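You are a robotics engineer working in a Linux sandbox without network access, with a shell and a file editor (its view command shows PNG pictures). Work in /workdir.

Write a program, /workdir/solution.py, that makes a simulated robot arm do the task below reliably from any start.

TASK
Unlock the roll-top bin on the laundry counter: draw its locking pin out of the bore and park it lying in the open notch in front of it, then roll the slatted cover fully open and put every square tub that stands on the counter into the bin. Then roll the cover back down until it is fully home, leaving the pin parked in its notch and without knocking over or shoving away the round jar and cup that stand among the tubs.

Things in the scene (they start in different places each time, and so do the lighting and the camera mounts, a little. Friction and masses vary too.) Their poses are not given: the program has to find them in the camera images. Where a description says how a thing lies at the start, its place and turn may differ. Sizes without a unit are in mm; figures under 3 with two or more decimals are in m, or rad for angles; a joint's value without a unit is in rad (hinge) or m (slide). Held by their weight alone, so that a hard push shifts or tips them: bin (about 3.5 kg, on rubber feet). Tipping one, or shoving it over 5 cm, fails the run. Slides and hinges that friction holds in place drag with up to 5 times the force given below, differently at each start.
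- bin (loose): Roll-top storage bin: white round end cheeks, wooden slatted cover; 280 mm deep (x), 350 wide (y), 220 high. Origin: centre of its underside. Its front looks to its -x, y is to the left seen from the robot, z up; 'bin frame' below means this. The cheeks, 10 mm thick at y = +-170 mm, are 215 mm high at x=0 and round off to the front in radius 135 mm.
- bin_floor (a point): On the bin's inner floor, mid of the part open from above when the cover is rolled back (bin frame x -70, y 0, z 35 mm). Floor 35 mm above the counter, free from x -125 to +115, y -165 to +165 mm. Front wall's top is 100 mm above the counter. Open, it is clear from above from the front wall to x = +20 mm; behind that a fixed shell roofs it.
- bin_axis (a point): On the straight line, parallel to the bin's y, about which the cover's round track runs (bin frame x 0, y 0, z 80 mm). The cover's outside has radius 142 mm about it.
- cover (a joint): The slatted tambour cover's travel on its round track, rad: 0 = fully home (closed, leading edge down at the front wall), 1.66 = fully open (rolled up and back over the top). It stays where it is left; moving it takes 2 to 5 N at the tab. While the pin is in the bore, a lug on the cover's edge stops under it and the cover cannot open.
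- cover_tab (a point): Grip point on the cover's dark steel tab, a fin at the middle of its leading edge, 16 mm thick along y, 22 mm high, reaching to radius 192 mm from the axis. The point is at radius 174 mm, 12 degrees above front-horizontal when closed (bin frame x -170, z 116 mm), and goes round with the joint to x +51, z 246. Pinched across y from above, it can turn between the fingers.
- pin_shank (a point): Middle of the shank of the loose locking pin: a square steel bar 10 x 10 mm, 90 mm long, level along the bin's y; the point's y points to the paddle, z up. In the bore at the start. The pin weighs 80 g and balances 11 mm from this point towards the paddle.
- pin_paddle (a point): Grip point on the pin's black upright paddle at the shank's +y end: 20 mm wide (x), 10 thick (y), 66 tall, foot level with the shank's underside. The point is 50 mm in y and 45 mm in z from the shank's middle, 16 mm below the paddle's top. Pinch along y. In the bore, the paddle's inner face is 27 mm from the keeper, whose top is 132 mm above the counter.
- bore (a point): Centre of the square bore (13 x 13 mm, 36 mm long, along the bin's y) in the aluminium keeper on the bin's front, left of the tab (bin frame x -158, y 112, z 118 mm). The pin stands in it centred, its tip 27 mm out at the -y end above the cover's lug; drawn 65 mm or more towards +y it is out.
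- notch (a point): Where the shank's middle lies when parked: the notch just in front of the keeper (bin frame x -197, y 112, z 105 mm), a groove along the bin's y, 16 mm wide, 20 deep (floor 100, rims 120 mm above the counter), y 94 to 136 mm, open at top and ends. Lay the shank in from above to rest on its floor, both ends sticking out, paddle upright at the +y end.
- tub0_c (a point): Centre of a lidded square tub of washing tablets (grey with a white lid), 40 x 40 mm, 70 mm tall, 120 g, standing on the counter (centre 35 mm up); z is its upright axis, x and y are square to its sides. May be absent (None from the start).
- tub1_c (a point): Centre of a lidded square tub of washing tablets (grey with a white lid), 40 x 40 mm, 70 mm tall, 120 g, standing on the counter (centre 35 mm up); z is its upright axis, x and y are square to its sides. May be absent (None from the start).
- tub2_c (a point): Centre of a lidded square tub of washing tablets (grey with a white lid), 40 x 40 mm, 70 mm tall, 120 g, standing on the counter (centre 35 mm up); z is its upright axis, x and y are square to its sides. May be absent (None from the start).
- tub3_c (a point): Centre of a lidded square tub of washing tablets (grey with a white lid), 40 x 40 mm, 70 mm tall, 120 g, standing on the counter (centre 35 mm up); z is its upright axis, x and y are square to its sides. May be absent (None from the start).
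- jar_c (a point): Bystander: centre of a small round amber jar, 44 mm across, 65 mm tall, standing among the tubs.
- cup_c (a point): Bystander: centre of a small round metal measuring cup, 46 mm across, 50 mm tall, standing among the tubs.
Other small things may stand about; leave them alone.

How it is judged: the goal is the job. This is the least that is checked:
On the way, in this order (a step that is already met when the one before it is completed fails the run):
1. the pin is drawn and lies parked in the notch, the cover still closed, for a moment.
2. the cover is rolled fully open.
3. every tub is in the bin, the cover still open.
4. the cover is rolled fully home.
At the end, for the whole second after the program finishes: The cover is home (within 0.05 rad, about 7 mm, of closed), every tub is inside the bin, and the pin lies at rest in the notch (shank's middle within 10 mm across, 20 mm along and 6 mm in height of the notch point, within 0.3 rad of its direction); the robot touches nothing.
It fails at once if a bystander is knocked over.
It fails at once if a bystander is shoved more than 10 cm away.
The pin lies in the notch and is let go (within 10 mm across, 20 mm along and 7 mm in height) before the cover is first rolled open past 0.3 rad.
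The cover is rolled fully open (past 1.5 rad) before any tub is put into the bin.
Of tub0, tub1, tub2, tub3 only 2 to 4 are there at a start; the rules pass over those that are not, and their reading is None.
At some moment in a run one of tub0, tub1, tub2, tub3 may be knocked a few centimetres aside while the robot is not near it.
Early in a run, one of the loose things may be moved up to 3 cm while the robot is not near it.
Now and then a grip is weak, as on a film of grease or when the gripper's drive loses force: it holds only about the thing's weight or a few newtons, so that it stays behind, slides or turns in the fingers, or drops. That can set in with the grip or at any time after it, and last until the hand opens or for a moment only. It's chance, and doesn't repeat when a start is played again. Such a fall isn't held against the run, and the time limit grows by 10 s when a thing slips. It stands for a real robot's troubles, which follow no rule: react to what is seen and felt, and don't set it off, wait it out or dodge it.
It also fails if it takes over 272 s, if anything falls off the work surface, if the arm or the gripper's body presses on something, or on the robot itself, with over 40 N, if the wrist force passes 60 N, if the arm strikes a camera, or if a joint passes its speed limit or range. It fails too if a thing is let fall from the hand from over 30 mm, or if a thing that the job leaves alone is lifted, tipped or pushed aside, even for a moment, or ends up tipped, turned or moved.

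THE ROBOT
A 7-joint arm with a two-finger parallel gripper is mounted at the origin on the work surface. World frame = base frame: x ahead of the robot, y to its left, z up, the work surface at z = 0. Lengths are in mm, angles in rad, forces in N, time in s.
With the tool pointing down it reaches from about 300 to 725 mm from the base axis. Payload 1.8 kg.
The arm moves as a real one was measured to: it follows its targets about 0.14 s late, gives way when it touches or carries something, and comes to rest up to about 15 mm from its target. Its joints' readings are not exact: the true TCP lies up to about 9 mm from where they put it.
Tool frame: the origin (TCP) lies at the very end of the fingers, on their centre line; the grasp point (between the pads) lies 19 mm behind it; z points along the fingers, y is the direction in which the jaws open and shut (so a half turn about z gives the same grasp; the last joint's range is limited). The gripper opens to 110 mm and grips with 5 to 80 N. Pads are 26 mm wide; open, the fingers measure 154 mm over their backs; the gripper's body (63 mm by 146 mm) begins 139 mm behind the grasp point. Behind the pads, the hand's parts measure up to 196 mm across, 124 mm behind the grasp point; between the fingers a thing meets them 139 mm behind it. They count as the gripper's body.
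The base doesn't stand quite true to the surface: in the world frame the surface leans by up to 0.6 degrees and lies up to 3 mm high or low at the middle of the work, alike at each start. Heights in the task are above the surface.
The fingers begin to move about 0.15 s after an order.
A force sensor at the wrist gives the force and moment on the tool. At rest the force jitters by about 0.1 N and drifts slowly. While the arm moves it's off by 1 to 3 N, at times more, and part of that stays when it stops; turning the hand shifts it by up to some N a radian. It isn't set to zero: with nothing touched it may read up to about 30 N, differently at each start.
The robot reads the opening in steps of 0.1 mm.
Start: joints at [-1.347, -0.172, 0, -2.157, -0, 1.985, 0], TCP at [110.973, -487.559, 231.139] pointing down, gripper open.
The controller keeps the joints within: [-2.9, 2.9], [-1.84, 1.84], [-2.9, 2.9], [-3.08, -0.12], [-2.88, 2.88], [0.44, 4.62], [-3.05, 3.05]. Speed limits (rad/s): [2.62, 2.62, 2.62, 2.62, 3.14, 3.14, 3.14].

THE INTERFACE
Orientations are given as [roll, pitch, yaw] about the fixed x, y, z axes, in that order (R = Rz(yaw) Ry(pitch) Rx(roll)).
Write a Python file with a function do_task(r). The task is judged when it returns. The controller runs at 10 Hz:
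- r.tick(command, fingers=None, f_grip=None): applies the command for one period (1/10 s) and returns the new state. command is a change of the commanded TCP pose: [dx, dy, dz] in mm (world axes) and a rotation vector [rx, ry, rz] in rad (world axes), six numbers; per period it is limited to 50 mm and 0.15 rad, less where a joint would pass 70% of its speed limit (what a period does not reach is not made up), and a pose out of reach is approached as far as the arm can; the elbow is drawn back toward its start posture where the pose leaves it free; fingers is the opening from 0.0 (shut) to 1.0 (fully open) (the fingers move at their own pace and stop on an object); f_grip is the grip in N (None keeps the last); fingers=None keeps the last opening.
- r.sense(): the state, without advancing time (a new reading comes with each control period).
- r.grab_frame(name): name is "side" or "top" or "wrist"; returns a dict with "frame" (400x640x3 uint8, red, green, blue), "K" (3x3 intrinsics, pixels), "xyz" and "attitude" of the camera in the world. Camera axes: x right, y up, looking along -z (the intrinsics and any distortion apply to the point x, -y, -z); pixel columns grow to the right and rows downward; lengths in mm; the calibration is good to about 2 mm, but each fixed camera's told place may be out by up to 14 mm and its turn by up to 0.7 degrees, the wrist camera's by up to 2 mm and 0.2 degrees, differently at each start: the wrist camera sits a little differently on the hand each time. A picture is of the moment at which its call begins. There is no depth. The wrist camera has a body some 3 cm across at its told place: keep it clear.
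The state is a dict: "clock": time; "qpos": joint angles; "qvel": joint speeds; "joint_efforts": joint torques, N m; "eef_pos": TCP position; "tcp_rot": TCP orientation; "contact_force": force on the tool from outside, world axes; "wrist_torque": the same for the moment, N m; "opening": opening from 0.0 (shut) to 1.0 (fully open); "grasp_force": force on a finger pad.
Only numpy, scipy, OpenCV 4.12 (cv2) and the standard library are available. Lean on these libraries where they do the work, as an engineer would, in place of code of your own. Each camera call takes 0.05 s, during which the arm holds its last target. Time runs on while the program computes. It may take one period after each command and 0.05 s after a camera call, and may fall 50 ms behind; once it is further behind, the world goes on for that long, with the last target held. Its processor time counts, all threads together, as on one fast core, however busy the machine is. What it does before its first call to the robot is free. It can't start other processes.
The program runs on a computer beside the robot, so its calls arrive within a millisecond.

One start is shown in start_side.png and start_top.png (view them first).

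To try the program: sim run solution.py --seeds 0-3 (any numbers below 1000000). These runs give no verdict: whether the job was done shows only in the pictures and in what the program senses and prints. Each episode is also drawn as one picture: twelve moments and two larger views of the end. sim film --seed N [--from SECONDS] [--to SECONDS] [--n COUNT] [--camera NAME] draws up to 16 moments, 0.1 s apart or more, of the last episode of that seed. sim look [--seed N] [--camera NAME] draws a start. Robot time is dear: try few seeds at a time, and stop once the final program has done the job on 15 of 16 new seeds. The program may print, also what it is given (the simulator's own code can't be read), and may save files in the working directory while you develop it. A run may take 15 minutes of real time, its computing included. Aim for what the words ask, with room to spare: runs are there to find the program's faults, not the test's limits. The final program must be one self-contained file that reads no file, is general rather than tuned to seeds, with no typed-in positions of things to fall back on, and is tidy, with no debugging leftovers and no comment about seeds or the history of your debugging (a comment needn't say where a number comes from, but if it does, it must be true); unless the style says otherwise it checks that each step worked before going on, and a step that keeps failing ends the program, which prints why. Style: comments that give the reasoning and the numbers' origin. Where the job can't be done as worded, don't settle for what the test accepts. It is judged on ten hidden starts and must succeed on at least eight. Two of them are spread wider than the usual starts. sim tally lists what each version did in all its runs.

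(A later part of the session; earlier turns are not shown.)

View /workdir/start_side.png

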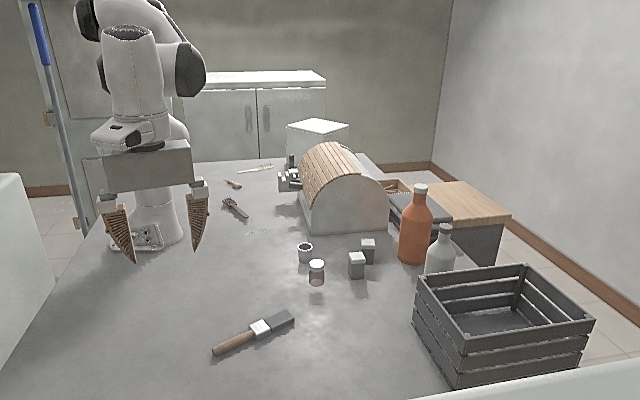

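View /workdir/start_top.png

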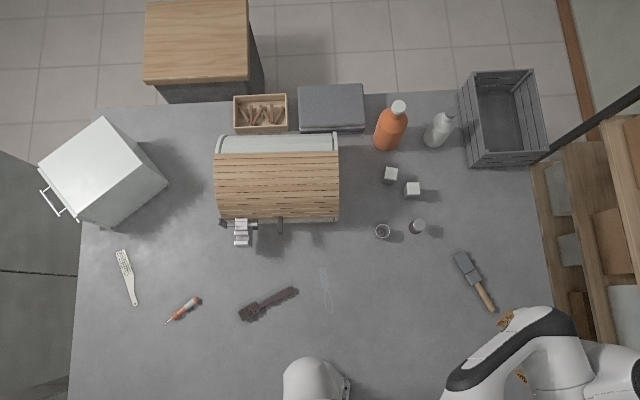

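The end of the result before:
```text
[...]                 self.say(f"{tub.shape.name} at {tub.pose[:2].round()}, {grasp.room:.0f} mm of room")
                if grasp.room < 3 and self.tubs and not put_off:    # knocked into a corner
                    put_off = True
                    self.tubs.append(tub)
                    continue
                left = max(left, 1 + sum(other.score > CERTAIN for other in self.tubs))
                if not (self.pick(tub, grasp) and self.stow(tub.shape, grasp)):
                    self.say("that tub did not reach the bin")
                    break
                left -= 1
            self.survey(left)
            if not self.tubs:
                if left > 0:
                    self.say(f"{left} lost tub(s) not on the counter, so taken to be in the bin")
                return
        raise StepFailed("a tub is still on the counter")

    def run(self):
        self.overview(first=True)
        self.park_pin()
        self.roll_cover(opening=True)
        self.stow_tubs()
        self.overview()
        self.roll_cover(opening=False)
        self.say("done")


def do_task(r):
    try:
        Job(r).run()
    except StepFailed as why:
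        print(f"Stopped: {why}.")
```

```bash
cd /workdir && cat b.sh ed.py && cat src/0head.py src/1vision.py src/2scene.py
```

```bash
cd /workdir && cat src/3arm.py src/4plan.py
```

```bash
cd /workdir && cat src/5task.py; awk 'length>100{print FILENAME": "FNR}' src/*.py
```

```text
cat src/[0-9]*.py > solution.py; cat solution.py rec.py > dev.py
def sub(fn,*pairs):
    s=open(fn).read()
    for a,b in pairs:
        assert a in s,(fn,a); s=s.replace(a,b)
    open(fn,'w').write(s)
def between(fn,a,b,new):
    s=open(fn).read();i=s.index(a);j=s.index(b,i) if b else len(s);open(fn,'w').write(s[:i]+new+s[j:])
"""Unlock a roll-top bin, put the square tubs in it and close it again.

Lengths are in mm, angles in rad, forces in N. The pose of a thing is
[x, y, z, yaw] in the world. Sizes are those of the task description unless
marked "measured", which means read off the camera pictures or the arm's log.

Everything is found by matching 3-D outlines to the edges in the pictures. The
wrist camera looks again just before each grasp: things may have been moved, and
a look from close by shares the arm's own position error, which then cancels.
"""
import itertools
from collections import namedtuple

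import cv2
import numpy as np
from scipy.optimize import least_squares
from scipy.spatial.transform import Rotation as Rot

cv2.setNumThreads(1)
UP = np.array([0.0, 0.0, 1.0])


class StepFailed(Exception):
    """A step that cannot be made to work; the message says why."""


def to_world(pose, points):
    """Points given in the frame of a thing at `pose`, in the world."""
    return turned(points, pose[3]) + pose[:3]


def to_local(pose, points):
    return turned(np.asarray(points) - pose[:3], -pose[3])


def turned(points, yaw):
    c, s = np.cos(yaw), np.sin(yaw)
    return np.asarray(points, float) @ np.array([[c, s, 0], [-s, c, 0], [0, 0, 1]])


def wrap(angle, period=2 * np.pi):
    return (angle + period / 2) % period - period / 2


def apart(a, b):
    """Distance between two poses, seen from above."""
    return np.linalg.norm(a[:2] - b[:2])


def bearing(point):
    return np.arctan2(point[1], point[0])


def spread(half, step):
    """Evenly spaced values from -half to half."""
    n = int(round(half / step))
    return np.arange(-n, n + 1) * step


def grid(*axes):
    return np.stack(np.meshgrid(*axes, indexing="ij"), -1).reshape(-1, len(axes))


# ------------------------------------------------------------------ pictures

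GREY, WARMTH = 0, 1    # picture layers: log brightness, and red over blue (wood)


class View:
    """One picture, its camera, and the edges in it."""

    def __init__(self, shot, state=None):
        self.K, self.eye = np.asarray(shot["K"]), np.asarray(shot["xyz"])
        self.R = Rot.from_euler("xyz", shot["attitude"]).as_matrix() * [1, -1, -1]
        self.rgb = shot["frame"]
        red, green, blue = cv2.split(self.rgb.astype(np.float32))
        total = red + green + blue + 45    # the offset keeps noise down in the dark
        # Both layers are ratios, so an edge is as strong in shadow as in light.
        self.layers = np.dstack([np.log(total), 4 * (red - blue) / total])
        self.usable = np.zeros(total.shape, np.uint8)
        self.usable[3:-6, 3:-3] = 1
        if state is not None:
            self._mask_fingers(state)
        self._fields = {}

    def _mask_fingers(self, state):
        rot = Rot.from_euler("xyz", state["tcp_rot"])
        # Measured: a finger is a wedge 100 long, on a block 50 square.
        wedge = np.array([(x, y, z) for x in (-16, 16) for y, z in
                          ((-2, 3), (5, 3), (27, -55), (42, -100), (-2, -100), (-2, -135))])
        block = grid((-28, 28), (0, 60), (-100, -135))
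        for side, part in itertools.product((-1, 1), (wedge, block)):
            corners = (part + [0, 55 * state["opening"], 0]) * [1, side, 1]
            pixels = self.project(rot.apply(corners) + state["eef_pos"])
            cv2.fillConvexPoly(self.usable, cv2.convexHull(pixels.astype(np.int32)), 0)

    def project(self, points):
        ray = (points - self.eye.astype(np.float32)) @ (self.R @ self.K.T).astype(np.float32)
        return ray[..., :2] / np.maximum(ray[..., 2:], 1)

    def on_plane(self, pixels, z):
        """Where the rays through these pixels cross the height z."""
        rays = np.c_[pixels, np.ones(len(pixels))] @ np.linalg.inv(self.K).T @ self.R.T
        return self.eye + rays * ((z - self.eye[2]) / rays[:, 2:])

    def project_edges(self, points, tangents):
        """Pixels of edge points, and unit normals pointing to the edge's left."""
        pixels = self.project(points)
        along = self.project(points + tangents) - pixels
        du, dv = along[..., 0], along[..., 1]
        length = np.hypot(du, dv) + 1e-6
        return pixels, np.stack([dv / length, -du / length], -1)

    def field(self, blur):
        """Gradients of both layers, squashed so that every clear edge counts about 1."""
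        if blur not in self._fields:
            smooth = cv2.GaussianBlur(self.layers, (0, 0), blur)
            gx = cv2.Sobel(smooth, -1, 1, 0, scale=1 / 8)
            gy = cv2.Sobel(smooth, -1, 0, 1, scale=1 / 8)
            # Half strength at a step of about 8 %, several times the pixel noise.
            gain = self.usable[..., None] / (np.hypot(gx, gy) + 0.03 / blur)
            self._fields[blur] = np.dstack([gx * gain, gy * gain])
        return self._fields[blur]


def sample(image, pixels, mode=cv2.INTER_LINEAR):
    return cv2.remap(image, np.ascontiguousarray(pixels, np.float32), None, mode)


# An outline is an array with one row per edge point: place (3), direction (3),
# layer, and sign (1: the layer is higher on the left, -1: lower, 0: either).

def line(a, b, sign=0, layer=GREY, step=3.0):
    a, b = np.asarray(a, float), np.asarray(b, float)
    length = np.linalg.norm(b - a)
    n = max(2, int(length / step))
    margin = min(2.0 / length, 0.25)    # corners are rounded, so they are left out
    points = a + np.linspace(margin, 1 - margin, n)[:, None] * (b - a)
    return np.c_[points, np.tile([*(b - a) / length, layer, sign], (n, 1))]


def rectangle(x0, x1, y0, y1, z, sign=0, step=3.0):
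    """Counter-clockwise from above, so sign 1 means brighter inside."""
    c = [(x0, y0, z), (x1, y0, z), (x1, y1, z), (x0, y1, z)]
    return np.vstack([line(c[i - 1], c[i], sign, step=step) for i in range(4)])


def circle(radius, z, sign=0, n=20, start=0.0, end=2 * np.pi, layer=GREY):
    a = start + (np.arange(n) + 0.5) / n * (end - start)
    c, s, one = np.cos(a), np.sin(a), np.ones(n)
    return np.c_[radius * c, radius * s, z * one, -s, c, 0 * one, layer * one, sign * one]


def box(centre, half, eye, sign=0, axes=np.eye(3), creases=False, step=3.0):
    """Silhouette of a box seen from `eye`; sign 1 means brighter inside."""
    towards = axes @ (np.asarray(eye) - centre)
    arms = axes * np.asarray(half, float)[:, None]
    edges = []
    for i, j in itertools.permutations(range(3), 2):
        for si, sj in itertools.product((-1, 1), repeat=2):
            if si * towards[i] <= half[i]:
                continue    # this face looks away
            crease = sj * towards[j] > half[j]    # its neighbour is in sight too
            if crease and not (creases and i < j):
                continue
            middle = centre + si * arms[i] + sj * arms[j]
            along = np.cross(si * axes[i], sj * axes[j]) * half[3 - i - j]
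            # An edge that points at the camera looks short, and gets fewer points.
            side_on = np.sqrt(1.001 - towards[3 - i - j] ** 2 / (towards @ towards))
            edges.append(line(middle - along, middle + along, 0 if crease else sign,
                              step=step / side_on))
    return np.vstack(edges)


def placed(outline, poses):
    """World points and directions of an outline at each of several poses."""
    poses, outline = np.atleast_2d(poses).astype(np.float32), outline.astype(np.float32)
    c, s = np.cos(poses[:, 3:]), np.sin(poses[:, 3:])

    def spin(x, y, z):
        return np.stack([c * x - s * y, s * x + c * y, z + 0 * c], -1)

    return spin(*outline[:, :3].T) + poses[:, None, :3], spin(*outline[:, 3:6].T)


def match(views, outline, poses, blur=0.8):
    """How well the outline lies on edges at each pose: about 0 (not) to 1.

    It is the mean over the views that show it; a part no view shows counts 0.
    """
    poses = np.atleast_2d(poses)
    warm, sign = outline[:, 6] == WARMTH, outline[:, 7].astype(np.float32)
    total, seen = np.zeros(len(poses)), np.zeros(len(poses))
    for view, start in itertools.product(views, range(0, len(poses), 2000)):
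        part = slice(start, start + 2000)
        pixels, normals = view.project_edges(*placed(outline, poses[part]))
        g = sample(view.field(blur), pixels)
        gx, gy = np.where(warm, g[..., 1], g[..., 0]), np.where(warm, g[..., 3], g[..., 2])
        across = gx * normals[..., 0] + gy * normals[..., 1]
        along = gx * normals[..., 1] - gy * normals[..., 0]
        # An edge that runs the wrong way counts against the match.
        fit = np.where(sign == 0, np.abs(across), across * sign) - 0.7 * np.abs(along)
        total[part] += fit.sum(1)
        seen[part] += sample(view.usable, pixels, cv2.INTER_NEAREST).sum(1)
    return total / np.maximum(seen, len(outline))


def best_match(views, outline, poses, blur):
    return poses[np.argmax(match(views, outline, poses, blur))]


def refine(views, outline, pose, sigma, reach=(3.0, 2.0, 1.5)):
    """Least-squares fit of the pose to the nearest edges, to a fraction of a pixel.

    `sigma` is how far each of x, y, z, yaw is expected to be from the first
    guess; `reach` is how many pixels far edges are sought, round by round.
    """
    guess, sigma = np.array(pose, float), np.asarray(sigma, float)
    warm, sign = outline[:, 6:7] == WARMTH, outline[:, 7:8]
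    change = np.zeros(4)
    for limit in reach:
        offsets, pairs = spread(limit + 0.5, 0.25), []
        for view in views:
            pixels, normals = (a[0] for a in
                               view.project_edges(*placed(outline, guess + change * sigma)))
            probe = pixels[:, None] + offsets[:, None] * normals[:, None]
            smooth = cv2.GaussianBlur(view.layers, (0, 0), 0.7)
            step = (sample(smooth, probe + 0.6 * normals[:, None])
                    - sample(smooth, probe - 0.6 * normals[:, None]))
            step = np.where(warm, step[..., 1], step[..., 0])
            step = np.where(sign == 0, np.abs(step), step * sign)
            k = np.argmax(step * np.exp(-0.25 * (offsets / limit) ** 2), 1)
            rows = np.arange(len(k))
            good = ((step[rows, k] > 0.03) & (np.abs(offsets[k]) <= limit)
                    & sample(view.usable, probe, cv2.INTER_NEAREST).all(1))
            pairs.append((view, outline[good, :3], probe[rows, k][good], normals[good]))

        def residuals(x):
            at = guess + x * sigma
            return np.concatenate([((view.project(to_world(at, p)) - found) * n).sum(1)
                                   for view, p, found, n in pairs] + [x])

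        change = least_squares(residuals, change, loss="soft_l1", f_scale=0.5, max_nfev=8).x
    return guess + change * sigma


def peaks(scores, poses, floor, count, apart=30):
    """The best poses that score over `floor`, no two at the same place."""
    scores, found = scores.copy(), []
    while len(found) < count and scores.max() > floor:
        found.append(poses[np.argmax(scores)])
        scores[np.linalg.norm(poses[:, :2] - found[-1][:2], axis=1) < apart] = 0
    return found


# ------------------------------------------------------------------- the bin

AXIS_Z, COVER_R, BIN_HALF_Y, FLOOR_Z = 80.0, 142.0, 175.0, 35.0
COVER_OPEN = 1.66
TAB_HOME = np.radians(12)
COVER_SPAN = np.array([0.14, 1.79])    # measured: the closed cover's two edges
BORE = np.array([-158.0, 112.0, 118.0])
NOTCH = np.array([-197.0, 112.0, 105.0])

# The bright tops of the keeper and of the notch's rims; their x sizes are measured.
LOCK = np.vstack([rectangle(-175.5, -140.5, 94, 130, 132, 1),
                  rectangle(-217, -205, 94, 136, 120, 1),
                  line((-189, 136, 120), (-189, 94, 120), 1)])
FRONT_WALL = rectangle(-135, -125, -160, 160, 100, 1, step=8)    # its top, measured


def track_axes(angle):
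    """Rows: outward, the bin's y, and the way of opening, at an angle on the track."""
    c, s = np.cos(angle), np.sin(angle)
    return np.array([[-c, 0, s], [0, 1, 0], [s, 0, c]])


def on_track(angle, radius, y=0.0):
    return radius * track_axes(angle)[0] + [0, y, AXIS_Z]


def cover_outline(travel, eye, step=6.0):
    """Border of the wood that is in sight from `eye` (bin frame), and the tab."""
    facing = np.arctan2(eye[2] - AXIS_Z, -eye[0])
    horizon = np.arccos(COVER_R / np.hypot(eye[0], eye[2] - AXIS_Z))
    lo, hi = np.clip(COVER_SPAN + travel, facing - horizon, facing + horizon)
    arc = np.linspace(lo, hi, 8)
    border = ([on_track(a, COVER_R, -BIN_HALF_Y) for a in arc]
              + [on_track(a, COVER_R, BIN_HALF_Y) for a in arc[::-1]])
    if lo > facing:    # the leading edge shows its face, which is 7 mm thick
        border[0], border[-1] = (on_track(lo, COVER_R - 7, y) for y in (-BIN_HALF_Y, BIN_HALF_Y))
    wood = [line(border[i - 1], border[i], 1, WARMTH, step) for i in range(len(border))]
    angle = TAB_HOME + travel
    tab = box(on_track(angle, 167), (25, 8, 11), eye, -1, track_axes(angle), step=step / 2)
    return np.vstack(wood + [tab])


def find_bin_roughly(top):
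    """The closed cover in the top picture, anywhere in the arm's reach ahead."""
    outline = cover_outline(0, top.eye - [550, 0, 0], step=30)
    poses = grid(np.arange(420, 760, 10), spread(450, 10), [0], spread(0.6, 0.06))
    pose = best_match([top], outline, poses, 2.5)
    outline = cover_outline(0, to_local(pose, top.eye))
    pose = refine([top], outline, pose, [10, 10, 0.1, 0.05])
    if match([top], outline, pose)[0] < 0.25:
        raise StepFailed("the bin is not in the top camera's picture")
    return pose


def bin_outline(view, pose, travel):
    parts = [LOCK, cover_outline(travel, to_local(pose, view.eye))]
    return np.vstack(parts + [FRONT_WALL] * int(travel > 0.8))


def fit_bin(view, pose, travel, search, keep_height=False):
    """The bin's pose in a wrist picture, within `search` of `pose`; and its match.

    The keeper and notch fix its place; the cover's long edges add its turn and,
    by how far apart they look, its height (unless that is to be kept).
    """
    rise = 0 if keep_height else 8
    if search > 12:
        shifts = grid(spread(search, 5), spread(search, 5), [0], spread(0.2, 0.025))
        pose = best_match([view], bin_outline(view, pose, travel)[::3], pose + shifts, 2.5)
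    shifts = grid(spread(12, 1.5), spread(12, 1.5), spread(rise, 8), [0])
    pose = best_match([view], LOCK, pose + shifts, 1.3)
    # Turn and distance are then sought with the keeper kept on its line of sight.
    bore = to_world(pose, BORE)
    sight = (bore - view.eye) / (bore - view.eye)[2]
    poses = np.array([[*(bore + up * sight - turned(BORE, pose[3] + turn)), pose[3] + turn]
                      for up, turn in grid(spread(2 * rise, 2), spread(0.06, 0.005))])
    outline = bin_outline(view, pose, travel)
    pose = best_match([view], outline, poses, 1.3)
    pose = refine([view], outline, pose, [8, 8, rise, 0.05], reach=(4, 3, 2, 1.5))
    return pose, match([view], LOCK, pose)[0]


def fit_travel(view, pose):
    """How far the cover is rolled open, from a picture that shows its edges and tab."""
    eye = to_local(pose, view.eye)

    def best(trials, blur):
        return max(trials, key=lambda t: match([view], cover_outline(t, eye), pose, blur)[0])

    return best(best(np.arange(0, 1.7, 0.035), 2.5) + spread(0.04, 0.005), 0.8)


# ------------------------------------------------------------------- the pin
# Its pose is that of the shank's middle.

# The paddle's top, and both ends of the shank (its middle may be in the bore).
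PIN = np.vstack([rectangle(-9.7, 9.7, 45.3, 54.7, 61, step=2), line((-5, -45, 5), (5, -45, 5)),
                 *(line((x, a, 5), (x, b, 5)) for x in (-5, 5) for a, b in ((-45, -20), (26, 44)))])


def fit_pin(view, pose, shifts):
    """The upright pin, sought at `pose` plus each of `shifts` (in its frame); and its match."""
    poses = pose + np.c_[turned(shifts[:, :3], pose[3]), shifts[:, 3]]
    pose = refine([view], PIN, best_match([view], PIN, poses, 0.8), [3, 3, 0.1, 0.05], (2, 1.5))
    return pose, match([view], PIN, pose)[0]


# ------------------------------------------------------ things on the counter
# Their poses are those of the spot on the counter under their middle.

TUB_WIDTH = 40.0

# How a thing looks from above, and the turns to try it at. Tubs also have the turn
# after which they can be gripped the same way and the height to grip them at; a
# fallen pin has the rotation and height of its frame.
Shape = namedtuple("Shape", "name outline turns period grip_z rest", defaults=[None] * 3)
Thing = namedtuple("Thing", "shape pose score")
QUARTER = np.arange(6) * np.pi / 12
# Gripped above its middle it hangs upright, and the fingertips clear flat clutter.
UPRIGHT = Shape("upright tub", rectangle(-20, 20, -20, 20, 70, 1, 6), QUARTER, np.pi / 2, 53.0)
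# Measured: the grey body is 37 wide and the white lid 12 thick.
UPTURNED = Shape("upturned tub", rectangle(-18.5, 18.5, -18.5, 18.5, 70, 0, 6),
                 QUARTER, np.pi / 2, 53.0)
LYING = Shape("lying tub",
              np.vstack([rectangle(23, 35, -20, 20, 40, 1, 6),
                         line((-35, -18.5, 39), (-35, 18.5, 39), step=6),
                         *(line((-35, y, 39), (23, y, 39), step=6) for y in (-18.5, 18.5))]),
              np.arange(28) * np.pi / 14, np.pi, 34.0)
JAR = Shape("jar", circle(20, 65, 1, 24), [0])    # its lid, measured
# The cup's thin rim is bright or dull as the light falls, so either way counts.
CUP = Shape("cup", np.vstack([circle(r, 50, 0, 24) for r in (20.5, 23)]), [0])
# Measured: the two bottles at the back, as (height, radius) of body and cap.
BOTTLES = (((150, 45), (240, 20)), ((128, 35), (200, 15)))

# Measured: real lids match at 0.55 or better, the paintbrush's ferrule at up to 0.4.
POSSIBLE, CERTAIN = 0.33, 0.47


def fallen_pin(name, turn, height, *parts):
    """A way for the pin to rest on the counter, with `parts` (about its middle) on top."""
    outline = np.vstack(parts)
    outline[:, 2] += height
    return Shape(name, outline, np.arange(40) * np.pi / 20, rest=(turn, height))


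def pin_frame(pin):
    """Place and rotation of a fallen pin's frame."""
    turn, height = pin.shape.rest
    return pin.pose[:3] + height * UP, Rot.from_euler("z", pin.pose[3]) * turn


# The steel shank is brighter than the counter, and the paddle darker.
SHANK_TOP = rectangle(-5, 5, -45, 43, 5, 1, 6)
FALLEN_PINS = (
    fallen_pin("upright pin", Rot.identity(), 5,
               SHANK_TOP, rectangle(-10, 10, 45, 55, 61, -1, 2.5)),
    fallen_pin("pin on its back", Rot.from_euler("x", -np.pi / 2), 55,
               rectangle(-10, 10, -5, 61, -45, -1, 7), rectangle(-5, 5, -5, 5, 45, 1, 2)),
    *(fallen_pin("pin on its side", Rot.from_euler("y", side * np.pi / 2), 9,
                 SHANK_TOP, rectangle(side * 28 - 33, side * 28 + 33, 45, 55, 11, -1, 7))
      for side in (1, -1)))


def find_things(views, places, shapes, earlier_views=()):
    """Things of these shapes at any of `places` (x, y, z), the clearest first.

    A lid's square also fits a circle of its size fairly well, and the other way
    round, so each find is given the shape that fits it best. With
    `earlier_views`, only what was not there then is returned.
    """
    rise = 4 if len(views) > 1 else 0    # one view says little about height
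    nearby = grid(spread(2, 1), spread(2, 1), spread(rise, 2), spread(0.1, 0.05))
    finds = []
    for shape in shapes:
        poses = np.vstack([np.c_[places, np.full(len(places), turn)] for turn in shape.turns])
        for pose in peaks(match(views, shape.outline[::2], poses, 1.5), poses, 0.2, 8):
            pose = best_match(views, shape.outline, pose + nearby, 0.8)
            pose = refine(views, shape.outline, pose, [2, 2, rise, 0.1], (1.5,))
            score = match(views, shape.outline, pose)[0]
            if score > POSSIBLE and match(earlier_views, shape.outline, pose)[0] < score / 2:
                finds.append(Thing(shape, pose, score))
    kept = []
    for thing in sorted(finds, key=lambda find: -find.score):
        # There is only one jar, one cup and one pin.
        second = thing.shape.period is None and any(o.shape is thing.shape for o in kept)
        if not second and all(apart(thing.pose, other.pose) > 33 for other in kept):
            kept.append(thing)
    return kept


def find_bottles(top, small_things):
    """The bottles in the top picture, as upright cylinders (x, y, radius, height)."""
    # The top camera is up to 30 mm out; things already placed by the wrist camera show how.
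    shifts = grid(spread(36, 1.5), spread(36, 1.5), [0], [0])
    error = shifts[np.argmax(sum(match([top], thing.shape.outline, thing.pose + shifts)
                                 for thing in small_things))]
    places = grid(np.arange(450, 900, 3), np.arange(-640, 0, 3), [0])
    away = places - top.eye
    poses = np.c_[places, np.arctan2(away[:, 1], away[:, 0])]
    taken, cylinders = [thing.pose + error for thing in small_things], []
    for (body, radius), (height, cap) in BOTTLES:
        for spot in taken:    # lids and rims look like caps
            poses = poses[np.linalg.norm(poses[:, :2] - spot[:2], axis=1) > 65]
        sides = [line((0, y, 0), (0, y, body), step=20) for y in (-radius, radius)]
        foot = circle(radius, 2, 0, 10, np.pi / 2, 3 * np.pi / 2)
        outline = np.vstack([circle(cap, height, 0, 12), foot, *sides])
        for pose in peaks(match([top], outline, poses), poses, 0.25, 1):
            taken.append(pose)
            # Body, shoulder and neck, with 8 mm for what error remains.
            cylinders += [(*(pose - error)[:2], r + 8, h + 8) for r, h in
                          ((radius, body), ((radius + cap) / 2, body + 25), (cap, height))]
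    return cylinders
```

```text

# ------------------------------------------------------------------- the arm

PAD_BACK = 19.0    # from the fingertips back to the grasp point
WRIST_BACK = 348.0    # and back to the last joint (measured)
CAMERA = np.array([80.0, -20.0, -221.0])    # in the tool frame, as the camera reports it
FULL_OPENING = 110.0

# Link table (a, d, twist) of a Franka arm; it reproduces this arm's TCP readings.
LINKS = [(0, 333, 0), (0, 0, -1), (0, 316, 1), (82.5, 0, 1), (-82.5, 384, -1), (0, 0, 1), (88, 0, 1)]
FLANGE = 107.0
# Measured from joint torques against tracking error: springs on the joints
# (N m/rad) and on the flange (N/m, N m/rad), and joint friction (N m).
JOINT_SPRINGS = np.diag([40.0, 30, 50, 25, 35, 25, 10])
FLANGE_SPRINGS = np.diag([400e-6] * 3 + [15.0] * 3)    # N/m scaled for lengths in mm
FRICTION = np.array([0.3, 1.1, 0.4, 1.0, 0.35, 0.25, 0.3])


def jacobians(q, tcp):
    """Jacobians of the TCP and of the flange."""
    frame, origins, axes = np.eye(4), [], []
    for (a, d, twist), angle in zip(LINKS, q):
        ca, sa, c, s = 1 - abs(twist), twist, np.cos(angle), np.sin(angle)
        frame = frame @ [[c, -s, 0, a], [s * ca, c * ca, -sa, -d * sa],
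                         [s * sa, c * sa, ca, d * ca], [0, 0, 0, 1]]
        origins.append(frame[:3, 3])
        axes.append(frame[:3, 2])
    return [np.c_[np.cross(axes, point - origins), axes].T
            for point in (tcp, origins[-1] + FLANGE * axes[-1])]


def hand(yaw, lean=0.0):
    """Fingers down, jaws across `yaw`; `lean` tips the hand away from its camera."""
    return Rot.from_euler("xyz", [np.pi, -lean, yaw])


def fingertips(grasp_point, rot):
    return grasp_point + rot.apply([0, 0, PAD_BACK])


def within_reach(tcp, rot):
    """The point, drawn towards the base as far as is needed to reach it."""
    wrist = tcp - rot.apply([0, 0, WRIST_BACK])
    # From the shoulder (333 up) the arm spans 720, of which 695 is used; then comes 88 more.
    furthest = 88 + np.sqrt(695 ** 2 - (wrist[2] - 333) ** 2)
    return tcp - np.r_[wrist[:2], 0] * max(0, 1 - furthest / np.linalg.norm(wrist[:2]))


def twist(pos, rot, from_pos, from_rot):
    return np.r_[pos - from_pos, (rot * from_rot.inv()).as_rotvec()]


class Arm:
    """Makes the soft, sticky arm follow a path to about a millimetre.

    Left alone, its joints stick anywhere in a band some 10 mm wide at the TCP.
    So the command is the goal plus a push against each joint's friction plus a
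    PI correction of the measured pose.
    """

    def __init__(self, robot):
        self.robot = robot
        self.state = robot.sense()
        self.goal, self.goal_rot = self.pos, self.rot
        self._sent = (self.pos, self.rot)
        self._recent = [self._sent] * 3
        self._integral = np.zeros(6)
        self._zero = self._unloaded = None
        self._heading = np.zeros(7)    # -1 to 1: which way each joint is being pushed
        self.tare()

    @property
    def pos(self):
        return np.array(self.state["eef_pos"])

    @property
    def rot(self):
        return Rot.from_euler("xyz", self.state["tcp_rot"])

    @property
    def force(self):
        return self.state["contact_force"] - self._zero

    @property
    def gap(self):
        return self.state["opening"] * FULL_OPENING

    def tare(self):
        """Notes the present state, at rest and touching nothing, as free of load."""
        self._zero = np.array(self.state["contact_force"])
        self._unloaded = self._integral.copy()

    def step(self, goal=None, goal_rot=None, yield_along=(), gap=None, grip=None):
        """One control period. Along `yield_along` it nulls force, not position error."""
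        goal = self.goal if goal is None else np.asarray(goal, float)
        goal_rot = self.goal_rot if goal_rot is None else goal_rot
        pos, rot = self.pos, self.rot
        # The arm runs 1.4 periods late, so it is compared with the goal of then.
        error = 0.4 * twist(*self._recent[0], pos, rot) + 0.6 * twist(*self._recent[1], pos, rot)
        for axis in yield_along:
            error[:3] += axis * (np.clip(axis @ self.force, -6, 6) - axis @ error[:3])

        at_tcp, at_flange = jacobians(self.state["qpos"], pos)
        to_joints = np.linalg.pinv(at_tcp)
        stuck = np.abs(self.state["qvel"]) < 0.006
        wanted = to_joints @ twist(goal, goal_rot, self.goal, self.goal_rot) / 0.001
        nudge = 0.3 * stuck * np.clip(to_joints @ error / 0.002, -1, 1)
        self._heading = np.clip(self._heading + wanted + nudge, -1, 1)
        springs = JOINT_SPRINGS + at_flange.T @ FLANGE_SPRINGS @ at_flange
        push = at_tcp @ np.linalg.solve(springs, 0.8 * FRICTION * self._heading)

        # Gains are about half of those at which a model of the arm begins to swing.
        self._integral += 0.2 * error
        offset = push + 0.4 * error + self._integral
        target = (goal + offset[:3], Rot.from_rotvec(offset[3:]) * goal_rot)
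        self.state = self.robot.tick(twist(*target, *self._sent),
                                     None if gap is None else gap / FULL_OPENING, grip)
        self._sent, self.goal, self.goal_rot = target, goal, goal_rot
        self._recent = self._recent[1:] + [(goal, goal_rot)]
        if np.linalg.norm(goal - self.pos) > 90:
            raise StepFailed("the arm is blocked or cannot reach")

    def move(self, points, rot=None, speed=250.0, until=None, gap=None, limit=20.0):
        """Goes through the points, rounding the corners. False if it stopped early.

        It stops when `until()` is true or the force passes `limit`.
        """
        path = np.vstack([self.goal, points])
        start, end = (r.as_euler("xyz") for r in (self.goal_rot, self.goal_rot if rot is None else rot))
        # Yaw is counted from the arm's bearing, so the last joint never turns through its stop.
        for angles, point in ((start, path[0]), (end, path[-1])):
            angles[2] = bearing(point) + wrap(angles[2] - bearing(point))
        sweep = np.r_[wrap(end[0] - start[0]), end[1:] - start[1:]]
        distance = np.r_[0, np.cumsum(np.linalg.norm(np.diff(path, axis=0), axis=1) + 1e-6)]
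        ticks = int(10 * max(distance[-1] / speed, np.linalg.norm(sweep) / 1.0)) + 1
        # A running mean over 0.5 s eases the start, the corners and the stop.
        shares = np.r_[np.zeros(4), np.arange(1, ticks + 1) / ticks, np.ones(4)]
        for window in np.lib.stride_tricks.sliding_window_view(shares, 5):
            goal = [np.interp(window * distance[-1], distance, axis).mean() for axis in path.T]
            self.step(goal, Rot.from_euler("xyz", start + window.mean() * sweep), gap=gap)
            if np.linalg.norm(self.force) > limit or (until and until()):
                self.halt()
                return False
        return True

    def travel(self, points, rot=None, speed=250.0, gap=None):
        """A move through free space."""
        if not self.move(points, rot, speed, gap=gap):
            self.relax()
            raise StepFailed("the hand ran into something")

    def halt(self):
        """Takes where the arm is for its goal."""
        self.goal = self.pos
        self._recent = [(self.goal, self.goal_rot)] * 3

    def relax(self):
        """Takes back the push built up since the last tare, so nothing springs free."""
        loaded = self._integral.copy()
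        for share in np.linspace(0.25, 1, 4):
            self.halt()
            self.step()
            self._integral = loaded + share * (self._unloaded - loaded)
        self.halt()

    def settle(self, within=1.0, ticks=20):
        calm = 0
        for _ in range(ticks):
            self.step()
            off = twist(self.goal, self.goal_rot, self.pos, self.rot)
            # 200 mm is about the lever from the fingertips to the camera.
            near = max(np.linalg.norm(off[:3]), 200 * np.linalg.norm(off[3:]) / 2) < within
            calm = calm + 1 if near else 0
            if calm == 2:
                break

    def jaws(self, gap, grip=None):
        """Moves the fingers and returns their gap once they have stopped."""
        for tick in range(15):
            before = self.gap
            self.step(gap=gap, grip=grip, yield_along=np.eye(3) * 0.5)
            if tick >= 3 and abs(self.gap - before) < 0.3:
                break
        self.halt()
        return self.gap

    def grasp(self, width, grip, open_gap):
        """Closes on a thing at least that wide; takes hold anew if the grip feels weak."""
        for _ in range(3):
            # Measured: the pads give about 2 mm, and more on an edge.
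            if not width - 7 < self.jaws(0, grip) < open_gap - 8:
                return False
            if self.state["grasp_force"] > 0.7 * grip:
                break
            self.jaws(open_gap)
        return True

    def look(self):
        """A wrist picture, taken once the hand is nearly still."""
        self.settle(3.0, 6)
        return View(self.robot.grab_frame("wrist"), self.state)


# ----------------------------------------------------------- choosing a grasp

PIN_GAP = 30.0
# The hand's yaw and lean, how far it grips the tub off its middle (along tool x),
# how far the jaws open, and the least distance to anything else.
Grasp = namedtuple("Grasp", "yaw lean shift gap room")


def hand_points(gap):
    """Points on the hand's outside (tool frame, from the grasp point)."""
    half = gap / 2
    body = max(73, half + 43)
    return np.vstack([
        grid((-13, 0, 13), (-half, half, -half - 12, half + 12), (PAD_BACK, 0)),    # pads
        grid((-13, 0, 13), (-half - 22, half + 22), (-20, -50)),    # the fingers' backs
        grid((-22, 0, 22), (-half - 43, half + 43), (-80, -105)),    # their holders
        grid((-32, 0, 32), np.linspace(-body, body, 9), (-124, -150, -175, -200)),
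        grid((60, 100), (-40, -20, 0), (-185, -220))])    # the camera


def bin_distance(points):
    """Roughly how far points (bin frame) are from the bin with its cover."""
    x, y, z = points.T
    round_part = np.hypot(x, np.maximum(z - AXIS_Z, 0)) - COVER_R
    return np.maximum(round_part, np.abs(y) - BIN_HALF_Y)


def plan_grasp(tub, cylinders, bin_pose, blocked_yaws):
    """The way to grip the tub that keeps the hand furthest from everything else.

    Leaning about the jaws' axis keeps the pads flat on the tub and swings the
    hand's body away from the bin or a bottle. There is always some lean, which
    later keeps the camera off the open cover's tab. Where there is no room to
    grip it square, the jaws open wider and turn the tub as they close.
    """
    centre = tub.pose[:3] + tub.shape.grip_z * UP
    skews = spread(0.2 if tub.shape is LYING else np.pi / 4, np.pi / 16)
    x, y, radius, height = np.reshape(cylinders, (-1, 4)).T
    options = []
    for turn, skew in grid(np.arange(0, 6, tub.shape.period), skews):
        yaw = wrap(tub.pose[3] + turn + skew)
        if abs(wrap(yaw - bearing(centre))) > 2.5:    # the last joint turns 3.05 either way
            continue
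        # The tub's width as the jaws see it, and 8 mm to spare on each side.
        gap = TUB_WIDTH * (np.cos(skew) + abs(np.sin(skew))) + 16
        outside = hand_points(gap)
        for lean, shift in grid((0.15, 0.3, 0.45), (0, -7, 7) if skew == 0 else (0,)):
            rot = hand(yaw, lean)
            points = centre + turned([shift, 0, 0], yaw) + rot.apply(outside)
            beside = np.hypot(points[:, :1] - x, points[:, 1:2] - y) - radius
            room = np.maximum(beside, points[:, 2:] - tub.pose[2] - height).min(
                initial=bin_distance(to_local(bin_pose, points)).min())
            # Costs, in mm of room that they are worth. The wrist is 330 mm up the hand.
            wrist = np.linalg.norm((centre - rot.apply([0, 0, 330]))[:2])
            cost = (8 * lean + 0.4 * abs(shift) + (8 + 6 * abs(skew)) * (skew != 0)
                    + 1.5 * abs(yaw - bin_pose[3]) + max(0, wrist - 700, 260 - wrist)
                    + 20 * sum(abs(wrap(yaw - other, np.pi)) < 0.4 for other in blocked_yaws))
            # The first 8 mm of room count double, and more than 22 is not needed.
            options.append((min(room, 22) + min(room, 8) - cost, Grasp(yaw, lean, shift, gap, room)))
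    return max(options)[1]


def plan_pin_rescue(pin, bin_pose):
    """A grasp that suits the fallen pin both where it lies and in the notch.

    A pin on its side or back has to make a quarter turn, so the hand takes it
    slanting one way and delivers it slanting the other. Returns the fingertips'
    place and the hand's rotation in the pin's frame, or None if nothing fits.
    """
    grasps = []
    for flip, slant in grid((0, np.pi), spread(1.05, 0.15)):
        # On the paddle, with the jaws along the shank; or across the shank's tip,
        # which sticks out of the notch.
        grasps.append(([2.5 * np.sign(slant), 50, 28], Rot.from_euler("y", slant) * hand(flip)))
        if slant > 0.5:
            grasps.append(([0, -33, -8], Rot.from_euler("x", slant) * hand(flip + np.pi / 2)))
    outside = hand_points(PIN_GAP) - [0, 0, PAD_BACK]

    def room(tip, rot, origin, turn, block=None):
        tcp, held = origin + turn.apply(tip), turn * rot
        forward, jaws, down = held.as_matrix().T
        wrist = tcp - WRIST_BACK * down
        if (abs(jaws[2]) > 0.01 or down[2] > -0.49 or abs(wrap(bearing(forward) - bearing(wrist))) > 2.9
                or np.linalg.norm(wrist[:2]) < 220 or apart(within_reach(tcp, held), tcp) > 0):
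            return -np.inf
        points = to_local(bin_pose, tcp + held.apply(outside))
        to_block = np.inf if block is None else (np.abs(points - block[0]) - block[1]).max(1)
        return np.minimum(bin_distance(points), to_block).min()

    lock = ((-176, 115, 66), (41, 21, 66))    # centre and half size, taken down to the counter
    parked = (to_world(bin_pose, NOTCH), Rot.from_euler("z", bin_pose[3]))
    options = []
    for tip, rot in grasps:
        least = min(room(tip, rot, *pin_frame(pin), lock), room(tip, rot, *parked))
        if least > 2:
            options.append((min(least, 15) - 5 * abs(rot.apply(UP)[2] + 1), tip, rot))
    return max(options, key=lambda option: option[0])[1:] if options else None
```

```text

# ------------------------------------------------------------------- the job

TRIES = 4
PIN_GRIP = 50.0
TAB_GRIP_R, TAB_GAP = 174.0, 40.0    # at that radius the fingertips stay 9 mm off the slats
# Places for tubs on the bin's floor, the back row first. The rows are staggered so
# that the fingers pass the tubs already there; the back row keeps to the middle,
# as the cheeks are high enough there to meet the hand's body.
SLOTS = ((-42, 42), (-42, -42), (-90, 92), (-90, -92), (-90, 0))
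CLEAR_Z = 310.0    # fingertips pass over the open cover's tab (270) and the bottles (240)


class Job:
    def __init__(self, robot):
        self.arm = Arm(robot)
        self.top = View(robot.grab_frame("top"))
        self.bin = find_bin_roughly(self.top)
        self.travel = 0.0    # of the cover
        self.drags = [5.0]    # the forces it has taken to roll it
        self.counter_z = None    # as the arm sees it
        self.first_views = None
        self.tubs, self.rounds, self.bottles = [], [], []
        self.phantoms = []    # what looked like a tub from afar, but not from close by
        self.blocked = []    # (tub pose, yaw) of grasps that did not work
        self.free_slots = list(SLOTS)

    def say(self, text):
        print(f"{self.arm.state['clock']:6.1f} s  {text}")

    def at(self, *point):
        """A point of the bin's frame, in the world."""
        return to_world(self.bin, np.ravel(point))

    def fly(self, point, rot, gap):
        """Straight up, then across above everything to a point at least CLEAR_Z high."""
        if self.arm.goal[2] < CLEAR_Z - 25:
            self.arm.travel([[*self.arm.goal[:2], CLEAR_Z - 15]])
        self.arm.travel([within_reach(point, rot)], rot, 300, gap)

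    def locate_bin(self, view, search=12, keep_height=True):
        pose, score = fit_bin(view, self.bin, self.travel, search, keep_height)
        if score < 0.5:    # it may have been moved
            pose, score = max((pose, score), fit_bin(view, self.bin, self.travel, 60, keep_height),
                              key=lambda fit: fit[1])
        if score < 0.25:    # measured: the keeper matches at 0.45 or better
            raise StepFailed("the bin's keeper is not in the wrist camera's picture")
        self.bin = pose

    def overview(self, first=False):
        """Measures the bin's pose and the cover's travel from above.

        Height and travel look alike from there, so the height is measured only
        the first time, when the cover is known to be home.
        """
        for _ in range(3):
            before = self.bin
            self.fly(self.at(-105, 90, 340), hand(self.bin[3], 0.05), FULL_OPENING)
            view = self.arm.look()
            # The top camera can be 25 mm out, and the bin may be moved 30 mm early on.
            self.locate_bin(view, 60 if first else 12, keep_height=not first)
            if not first:
                self.travel = np.clip(fit_travel(view, self.bin), 0, COVER_OPEN)
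                self.locate_bin(view)
            if apart(before, self.bin) < 15:    # else part of it may be out of the picture
                break
        self.say(f"bin at {self.bin.round(3)}, cover at {self.travel:.3f} rad")

    # -- the pin

    def find_pin(self):
        """The pin's pose from a close look at the lock, or None if it is not there."""
        self.arm.travel([self.at(-215, 135, 225)], hand(self.bin[3]), 200, FULL_OPENING)
        view = self.arm.look()
        self.locate_bin(view)
        finds = []
        # In the bore it rests 1.5 mm below the middle, the play being 3 mm.
        for seat, play in ((BORE - 1.5 * UP, 1.5), (NOTCH, 3)):
            shifts = grid(spread(play, 0.75), np.arange(-28, 40), [0], spread(0.05, 0.025))
            finds.append(fit_pin(view, np.r_[self.at(seat), self.bin[3]], shifts))
        pin, score = max(finds, key=lambda find: find[1])
        return pin if score > 0.43 else None

    def park_pin(self):
        for _ in range(TRIES):
            pin = self.find_pin()
            if pin is None:
                self.rescue_pin()
                continue
            off = np.abs(to_local(self.bin, pin[:3]) - NOTCH)
            if off[0] < 6 and off[1] < 10:
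                self.say("pin parked")
                return
            self.move_pin(pin)
        raise StepFailed("the pin will not go into the notch")

    def move_pin(self, pin):
        arm = self.arm
        # The pads cover 36 mm of the paddle; the tips stay 6 mm over the notch's rims.
        grasp = to_world(pin, [0, 50, 25])
        arm.travel([grasp + 60 * UP], hand(self.bin[3]), 150, gap=PIN_GAP)
        arm.settle(1.5, 8)
        arm.tare()
        if arm.move([grasp], speed=70, limit=8):
            arm.settle()
            if arm.grasp(10, PIN_GRIP, PIN_GAP):
                self.carry_pin(to_local(self.bin, pin[:3]))
        arm.relax()
        arm.jaws(PIN_GAP)
        arm.travel([[*arm.goal[:2], self.at(0, 0, 215)[2]]], speed=120)

    def carry_pin(self, shank):
        """Takes the gripped pin, whose middle is at `shank` (bin frame), to the notch."""
        arm = self.arm
        held = to_local(self.bin, arm.pos) - shank
        held[1] = 50    # the jaws have centred the paddle

        def lost():
            return arm.gap < 4

        def weak_in_bore():
            drawn = to_local(self.bin, arm.pos)[1] - held[1] - BORE[1]
            return arm.state["grasp_force"] < 0.7 * PIN_GRIP and drawn < 50

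        def go(points, speed, limit, until=lost):
            path = [self.at(point + held) for point in points]
            return arm.move(path, speed=speed, until=until, limit=limit)

        # 76 mm clears the bore (65) and the notch's end (69). Aiming 2 mm towards -y
        # leaves the pin's balance point 15 mm inside the notch's end.
        out = BORE + [0, 76, -0.5]
        seat = NOTCH - [0, 2, 0]
        over = seat + 32 * UP    # the shank's underside passes 12 mm above the rims
        route = [over]
        if abs(shank[0] - BORE[0]) < 6:
            if not go([out], 50, 15, lambda: lost() or weak_in_bore()):
                if not lost():    # back to where the bore holds it, for a new grip
                    go([shank], 50, 15)
                return
            route = [[out[0] - 10, out[1], over[2]], [over[0], out[1] - 8, over[2]], over]
        if not go(route, 90, 6) and not lost():
            # It has slid down in the fingers and met the notch's end: lift it over.
            here = to_local(self.bin, arm.pos) - held
            arm.relax()
            go([here + [0, 8, 0], here + [0, 8, 25], over + 25 * UP], 60, 12)
        if not lost():
            self.seat_pin(self.at(seat + held))

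    def seat_pin(self, seated):
        """Lowers the pin by feel; `seated` is where the fingertips should end up.

        If it lands early it is on a rim, or has slid in the fingers: then the
        places to either side are tried, and the one where it went lowest is used.
        """
        arm = self.arm

        def lower(aside):
            goal = seated + turned([aside, 0, 0], self.bin[3])
            arm.move([[*goal[:2], arm.goal[2]]], speed=40)
            arm.settle(ticks=12)
            arm.tare()
            arm.move([goal - 10 * UP], speed=25, limit=8,
                     until=lambda: arm.gap < 4 or arm.force[2] > 3.5)
            return arm.pos[2] - seated[2]

        early = {}
        for aside in (0, 4.5, -4.5):
            early[aside] = lower(aside)
            if early[aside] < 9 or arm.gap < 4:
                return
            arm.relax()
            arm.move([[*arm.goal[:2], seated[2] + max(early[aside] + 6, 26)]], speed=60)
        lower(min(early, key=lambda aside: early[aside] + abs(aside)))

    def rescue_pin(self):
        """Finds the pin on the counter round the lock, and takes it to the notch."""
        arm = self.arm
        views = []
        for x, y in ((-250, 170), (-200, 260)):
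            self.fly(self.at(x, y, 260), hand(self.bin[3], 0.1), FULL_OPENING)
            views.append(arm.look())
        places = grid(np.arange(-290, -50, 4), np.arange(70, 320, 4), [0])
        places = to_world(self.bin, places[bin_distance(places) > 0])
        pins = find_things(views, places, FALLEN_PINS)
        if not pins:
            raise StepFailed("the pin is not in the bore, in the notch or on the counter")
        pin = pins[0]
        pin.pose[2] = self.bin[2]
        self.say(f"{pin.shape.name} on the counter at {pin.pose[:2].round()}")
        grasp = plan_pin_rescue(pin, self.bin)
        if grasp is None:
            raise StepFailed("there is no room to grip the fallen pin")
        tip, rot = grasp
        origin, turn = pin_frame(pin)
        there = origin + turn.apply(tip)
        self.fly([*there[:2], CLEAR_Z], turn * rot, PIN_GAP)
        arm.tare()
        if arm.move([there + 35 * UP], speed=120, limit=8):
            arm.settle()
            arm.tare()
            arm.move([there], speed=30, limit=3.5)    # a fingertip may meet the counter
            arm.settle(ticks=8)
            if arm.grasp(10, PIN_GRIP, PIN_GAP):
                away = (there - self.bin[:3]) * [1, 1, 0]
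                clear = there + 40 * away / np.linalg.norm(away)
                upright = Rot.from_euler("z", self.bin[3])
                seated = self.at(NOTCH + tip - [0, 2, 0])
                arm.travel([there + 15 * UP, clear + 25 * UP, [*clear[:2], CLEAR_Z]], speed=150)
                self.fly([*seated[:2], CLEAR_Z], upright * rot, None)
                if arm.move([seated + 32 * UP], speed=100, limit=10):
                    self.seat_pin(seated)
        arm.relax()
        arm.jaws(PIN_GAP - 10)
        arm.travel([arm.goal + 70 * UP], speed=100)
        self.fly([*arm.goal[:2], CLEAR_Z], hand(self.bin[3]), PIN_GAP)

    # -- the cover

    def roll_cover(self, opening):
        """Rolls the cover to its end stop in strokes, and checks it by eye.

        The bin slides under about 13 N, and the tab twisting between still pads
        would add 5 N to the cover's own drag (both measured). So the hand turns
        with the tab and a little faster, which makes that friction help instead;
        the wrist has room for about a third of the way at a time.
        """
        end = COVER_OPEN if opening else 0.0
        for _ in range(TRIES):
            count = max(1, int(np.ceil(abs(end - self.travel) / 0.57)))
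            for n, target in enumerate(np.linspace(self.travel, end, count + 1)[1:]):
                if not self.stroke(target, 1 if opening else -1, n == 0, n == count - 1):
                    break
            self.arm.travel([self.arm.goal + 50 * UP], speed=120)
            self.overview()
            if abs(end - self.travel) < (0.05 if opening else 0.035):
                return
        raise StepFailed(f"the cover stays at {self.travel:.2f} rad")

    def pads_on_track(self):
        """The cover travel that the pads are at, and how far they are off the tab's circle."""
        x, y, z = to_local(self.bin, self.arm.pos - self.arm.rot.apply([0, 0, PAD_BACK]))
        return (np.arctan2(z - AXIS_Z, -x) - TAB_HOME,
                np.hypot(np.hypot(x, z - AXIS_Z) - TAB_GRIP_R, y))

    def stroke(self, target, way, first, last):
        """Pinches the tab, leads it to `target` (or the stop, if `last`) and lets go."""
        arm = self.arm
        middle = (self.travel + target) / 2

        def pose(travel):
            # Mid-stroke the wrist, 330 mm up the hand, is at a comfortable 470 mm.
            reach = np.linalg.norm(self.at(on_track(TAB_HOME + middle, TAB_GRIP_R))[:2])
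            lean = np.clip((reach - 470) / 330, -0.15, 0.55) - 1.12 * (travel - middle)
            rot = hand(self.bin[3], lean)
            return fingertips(self.at(on_track(TAB_HOME + travel, TAB_GRIP_R)), rot), rot

        start, rot = pose(self.travel)
        if first:
            self.fly([*start[:2], CLEAR_Z], rot, TAB_GAP)
            arm.travel([start + 45 * UP])
        arm.tare()
        if not arm.move([start], rot, 80, limit=12):
            arm.relax()
            return False
        arm.settle(1.5, 10)
        arm.tare()
        arm.grasp(16, 50, TAB_GAP)
        lead, done = self.travel, False
        for tick in range(100):
            travel, astray = self.pads_on_track()
            outward, across, along = turned(track_axes(TAB_HOME + travel), self.bin[3])
            drag, left = -way * along @ arm.force, way * (target - travel)
            # Leaving the circle means that the tab is slipping or the bin is sliding.
            if astray > 8 or drag > 22 or not 8 < arm.gap < 20:
                break
            if left > 0.2 and tick > 5:
                self.drags.append(drag)
            at_stop = left < 0.2 and drag > np.median(self.drags[-6:]) + (6 if way > 0 else 9)
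            # Pushing on at the open stop would shove the bin; at home it presses it down.
            done = (at_stop or left < (-0.03 if way > 0 else -0.1)) if last else left < 0.01
            if done:
                break
            # 55 mm/s, slower near the end, and never far ahead of the tab.
            lead += way * min(0.032, 0.008 * (tick + 1), max(0.012, 0.2 * left))
            lead = travel + np.clip(lead - travel, -0.1, 0.1)
            arm.step(*pose(lead), yield_along=(outward, across))
        arm.relax()
        self.travel = np.clip(self.pads_on_track()[0], 0, COVER_OPEN)
        arm.jaws(TAB_GAP)
        return done

    # -- the tubs

    def open_counter(self, levels, step):
        """Places on the counter that the arm can reach, outside the bin and its lock."""
        places = grid(np.arange(240, 780, step), np.arange(-640, 400, step), levels)
        x, y, _ = to_local(self.bin, places).T
        reach = np.linalg.norm(places[:, :2], axis=1)
        under_bin = (x > -150) & (y > -BIN_HALF_Y - 10) | (x > -260) & (y > 40)
        return places[~under_bin & (reach > 260) & (reach < 810)]

    def survey(self, expected=0):
        """Finds the tubs and round things from three sides; parallax rules out flat things."""
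        views = []
        for x, y in ((380, -400), (530, -300), self.at(-200, -280, 0)[:2]):
            self.fly([x, y, 340], hand(0, 0.08), FULL_OPENING)
            views.append(self.arm.look())
        # The counter can seem 12 mm high or low: 9 from the joints, 3 from the base.
        levels = [-6, 6] if self.counter_z is None else [self.counter_z]
        things = find_things(views, self.open_counter(levels, 4), (UPRIGHT, JAR, CUP))
        certain = [thing for thing in things if thing.score > CERTAIN]
        if self.counter_z is None:
            if not certain:
                raise StepFailed("nothing can be made out on the counter")
            self.counter_z, self.first_views = np.median([t.pose[2] for t in certain]), views
            self.bottles = find_bottles(self.top, certain)
        self.rounds = [thing for thing in things if thing.shape is not UPRIGHT]
        self.tubs = [thing for thing in things if thing.shape is UPRIGHT and not self.ruled_out(thing)]
        missing = expected - sum(tub.score > CERTAIN for tub in self.tubs)
        if missing > 0:
            # A fallen tub is grey on grey, and the paintbrush looks much like one;
            # but the brush was there from the start.
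            fallen = find_things(views, self.open_counter(levels, 5), (LYING, UPTURNED),
                                 self.first_views)
            self.tubs += [tub for tub in fallen if not self.ruled_out(tub)
                          and all(apart(tub.pose, t.pose) > 38 for t in certain)][:missing]
        for tub in self.tubs:
            tub.pose[2] = self.counter_z
        self.say("on the counter: " + ", ".join(t.shape.name for t in self.tubs + self.rounds))

    def ruled_out(self, tub):
        return tub.score < CERTAIN and any(
            tub.shape is other.shape and apart(tub.pose, other.pose) < 25 for other in self.phantoms)

    def look_again(self, tub, within):
        """The tub from close by, if it is within that distance of its place; and its neighbours."""
        reach = within + 40
        places = tub.pose[:3] + grid(spread(reach, 3), spread(reach, 3), [0])
        places = places[bin_distance(to_local(self.bin, places)) > 5]
        things = find_things([self.arm.look()], places, (tub.shape, JAR, CUP))
        # Grey edges on the grey counter never match as well as a white lid.
        things = [thing for thing in things
                  if thing.score > (CERTAIN if tub.shape is UPRIGHT else POSSIBLE)]
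        strays = [thing for thing in things if thing.shape is tub.shape
                  and apart(thing.pose, tub.pose) < within
                  and all(apart(thing.pose, other.pose) > 20 for other in self.tubs)]
        return min(strays, key=lambda thing: apart(thing.pose, tub.pose), default=None), things

    def plan(self, tub, neighbours=()):
        # 28 mm reaches a tub's corners, and gives the round things 5 mm to spare.
        others = [(*other.pose[:2], 28, 70) for other in (*self.tubs, *self.rounds, *neighbours)
                  if apart(other.pose, tub.pose) > 35]
        blocked = [yaw for pose, yaw in self.blocked if apart(pose, tub.pose) < 25]
        return plan_grasp(tub, others + self.bottles, self.bin, blocked)

    def confirm(self, tub):
        """Looks at the tub from above. Returns it and a grasp, or None if it is not there."""
        rot = hand(self.plan(tub).yaw, 0.15)
        point = np.r_[tub.pose[:2], CLEAR_Z]
        if to_local(self.bin, point)[0] > -COVER_R:
            # Beside the bin the camera must keep out, or the cheek hides the tub.
            camera_y = to_local(self.bin, point + rot.apply(CAMERA))[1]
            point -= turned([0, max(0, camera_y + BIN_HALF_Y + 50), 0], self.bin[3])
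        self.fly(point, rot, FULL_OPENING)
        # A knock moves an upright tub up to about 75 mm (measured).
        knockable = tub.shape is UPRIGHT and tub.score > CERTAIN
        seen, neighbours = self.look_again(tub, 100 if knockable else 15)
        return None if seen is None else (seen, self.plan(seen, neighbours))

    def pick(self, tub, grasp):
        """Goes down, aims once more from just above the tub, and grips it."""
        arm = self.arm
        rot = hand(grasp.yaw, grasp.lean)

        def tips(rise):
            middle = tub.pose[:3] + (tub.shape.grip_z + rise) * UP
            return fingertips(middle + turned([grasp.shift, 0, 0], grasp.yaw), rot)

        self.fly([*tips(0)[:2], CLEAR_Z], rot, grasp.gap)
        arm.settle(3.0, 6)
        arm.tare()
        clear = arm.move([tips(75)], speed=200 if grasp.room > 15 else 90, limit=8)
        # Next to the bin this second look is blocked; the first is good to about 2 mm.
        if clear and bin_distance(to_local(self.bin, tub.pose[None, :3]))[0] > 70:
            seen, _ = self.look_again(tub, 15)
            clear, tub = seen is not None, seen or tub
        if clear:
            arm.move([tips(60)], speed=80)
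            arm.settle(1.5, 10)
            arm.tare()
            clear = arm.move([tips(0)], speed=70 if grasp.room > 8 else 35, limit=5)
        if clear:
            arm.settle(1.5, 8)
            if arm.grasp(TUB_WIDTH, 40, grasp.gap):
                return True
        self.blocked.append((tub.pose, grasp.yaw))
        self.let_go(grasp.gap)
        return False

    def let_go(self, gap):
        self.arm.relax()
        self.arm.jaws(gap)
        self.arm.travel([self.arm.goal + 80 * UP], speed=120)

    def stow(self, shape, grasp):
        """Carries the tub in the hand into the bin. False if it was lost on the way."""
        arm = self.arm
        rot = hand(self.bin[3], grasp.lean)

        def lost():
            return arm.gap < TUB_WIDTH - 10

        def landed():
            return lost() or arm.force[2] > 3.5

        def tips(x, y, underside):
            return fingertips(self.at(x + grasp.shift, y, underside + shape.grip_z), rot)

        # It goes round the cheek (215 high) and over the front wall (100), so that a
        # tub that slips does not fall far. If that way is blocked, it tries higher.
        for height in (140, 170, 200):
            if not self.free_slots:
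                break
            # A tub on its side is 70 long, and must keep off the front wall.
            slot = np.maximum(self.free_slots[0], (-80 if shape is LYING else -90, -np.inf))
            x, y, _ = to_local(self.bin, arm.goal)
            route = [[*arm.goal[:2], tips(x, y, height)[2]]]
            if x > -185 and y < -BIN_HALF_Y:    # beside the bin: forward before turning
                route.append(tips(-185, min(y, -240), height))
            entry = [tips(-185, -110, height)] if y < -110 else []
            if (arm.move(route[:1], speed=150, until=lost, limit=14)
                    and all(arm.move([p], speed=200, until=lost, limit=14) for p in route[1:])
                    and arm.move(entry + [tips(*slot, height)], rot, 200, lost, limit=14)):
                arm.settle(2.0, 10)
                arm.tare()
                if arm.move([tips(*slot, FLOOR_Z + 12)], speed=90, until=landed, limit=10):
                    arm.move([tips(*slot, FLOOR_Z - 20)], speed=25, until=landed, limit=10)
                self.free_slots.pop(0)
                # A tub that has slid in the fingers lands early, but by less than the
                # 40 mm that a fallen tub underneath it would make.
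                if lost() or arm.pos[2] < tips(*slot, FLOOR_Z + 32)[2]:
                    self.let_go(max(arm.gap, TUB_WIDTH) + 13)
                    return True
            if lost():
                return False
            arm.relax()
        raise StepFailed("the way into the bin is blocked")

    def stow_tubs(self):
        """Stows tubs until a survey finds none; after any mishap it surveys anew."""
        self.survey()
        left = sum(tub.score > CERTAIN for tub in self.tubs)    # known not to be in the bin
        for _ in range(TRIES + 2):
            put_off = False
            while self.tubs:
                # The tub with the most room goes first, which frees the others.
                self.tubs.sort(key=lambda tub: self.plan(tub).room)
                tub = self.tubs.pop()
                confirmed = self.confirm(tub)
                if confirmed is None:
                    self.phantoms.append(tub)
                    continue
                tub, grasp = confirmed
                self.say(f"{tub.shape.name} at {tub.pose[:2].round()}, {grasp.room:.0f} mm of room")
                if grasp.room < 3 and self.tubs and not put_off:    # knocked into a corner
                    put_off = True
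                    self.tubs.append(tub)
                    continue
                left = max(left, 1 + sum(other.score > CERTAIN for other in self.tubs))
                if not (self.pick(tub, grasp) and self.stow(tub.shape, grasp)):
                    self.say("that tub did not reach the bin")
                    break
                left -= 1
            self.survey(left)
            if not self.tubs:
                if left > 0:
                    self.say(f"{left} lost tub(s) not on the counter, so taken to be in the bin")
                return
        raise StepFailed("a tub is still on the counter")

    def run(self):
        self.overview(first=True)
        self.park_pin()
        self.roll_cover(opening=True)
        self.stow_tubs()
        self.overview()
        self.roll_cover(opening=False)
        self.say("done")


def do_task(r):
    try:
        Job(r).run()
    except StepFailed as why:
        print(f"Stopped: {why}.")
src/3arm.py: 10
src/3arm.py: 129
src/4plan.py: 60
src/4plan.py: 84
src/5task.py: 318
src/5task.py: 333
```

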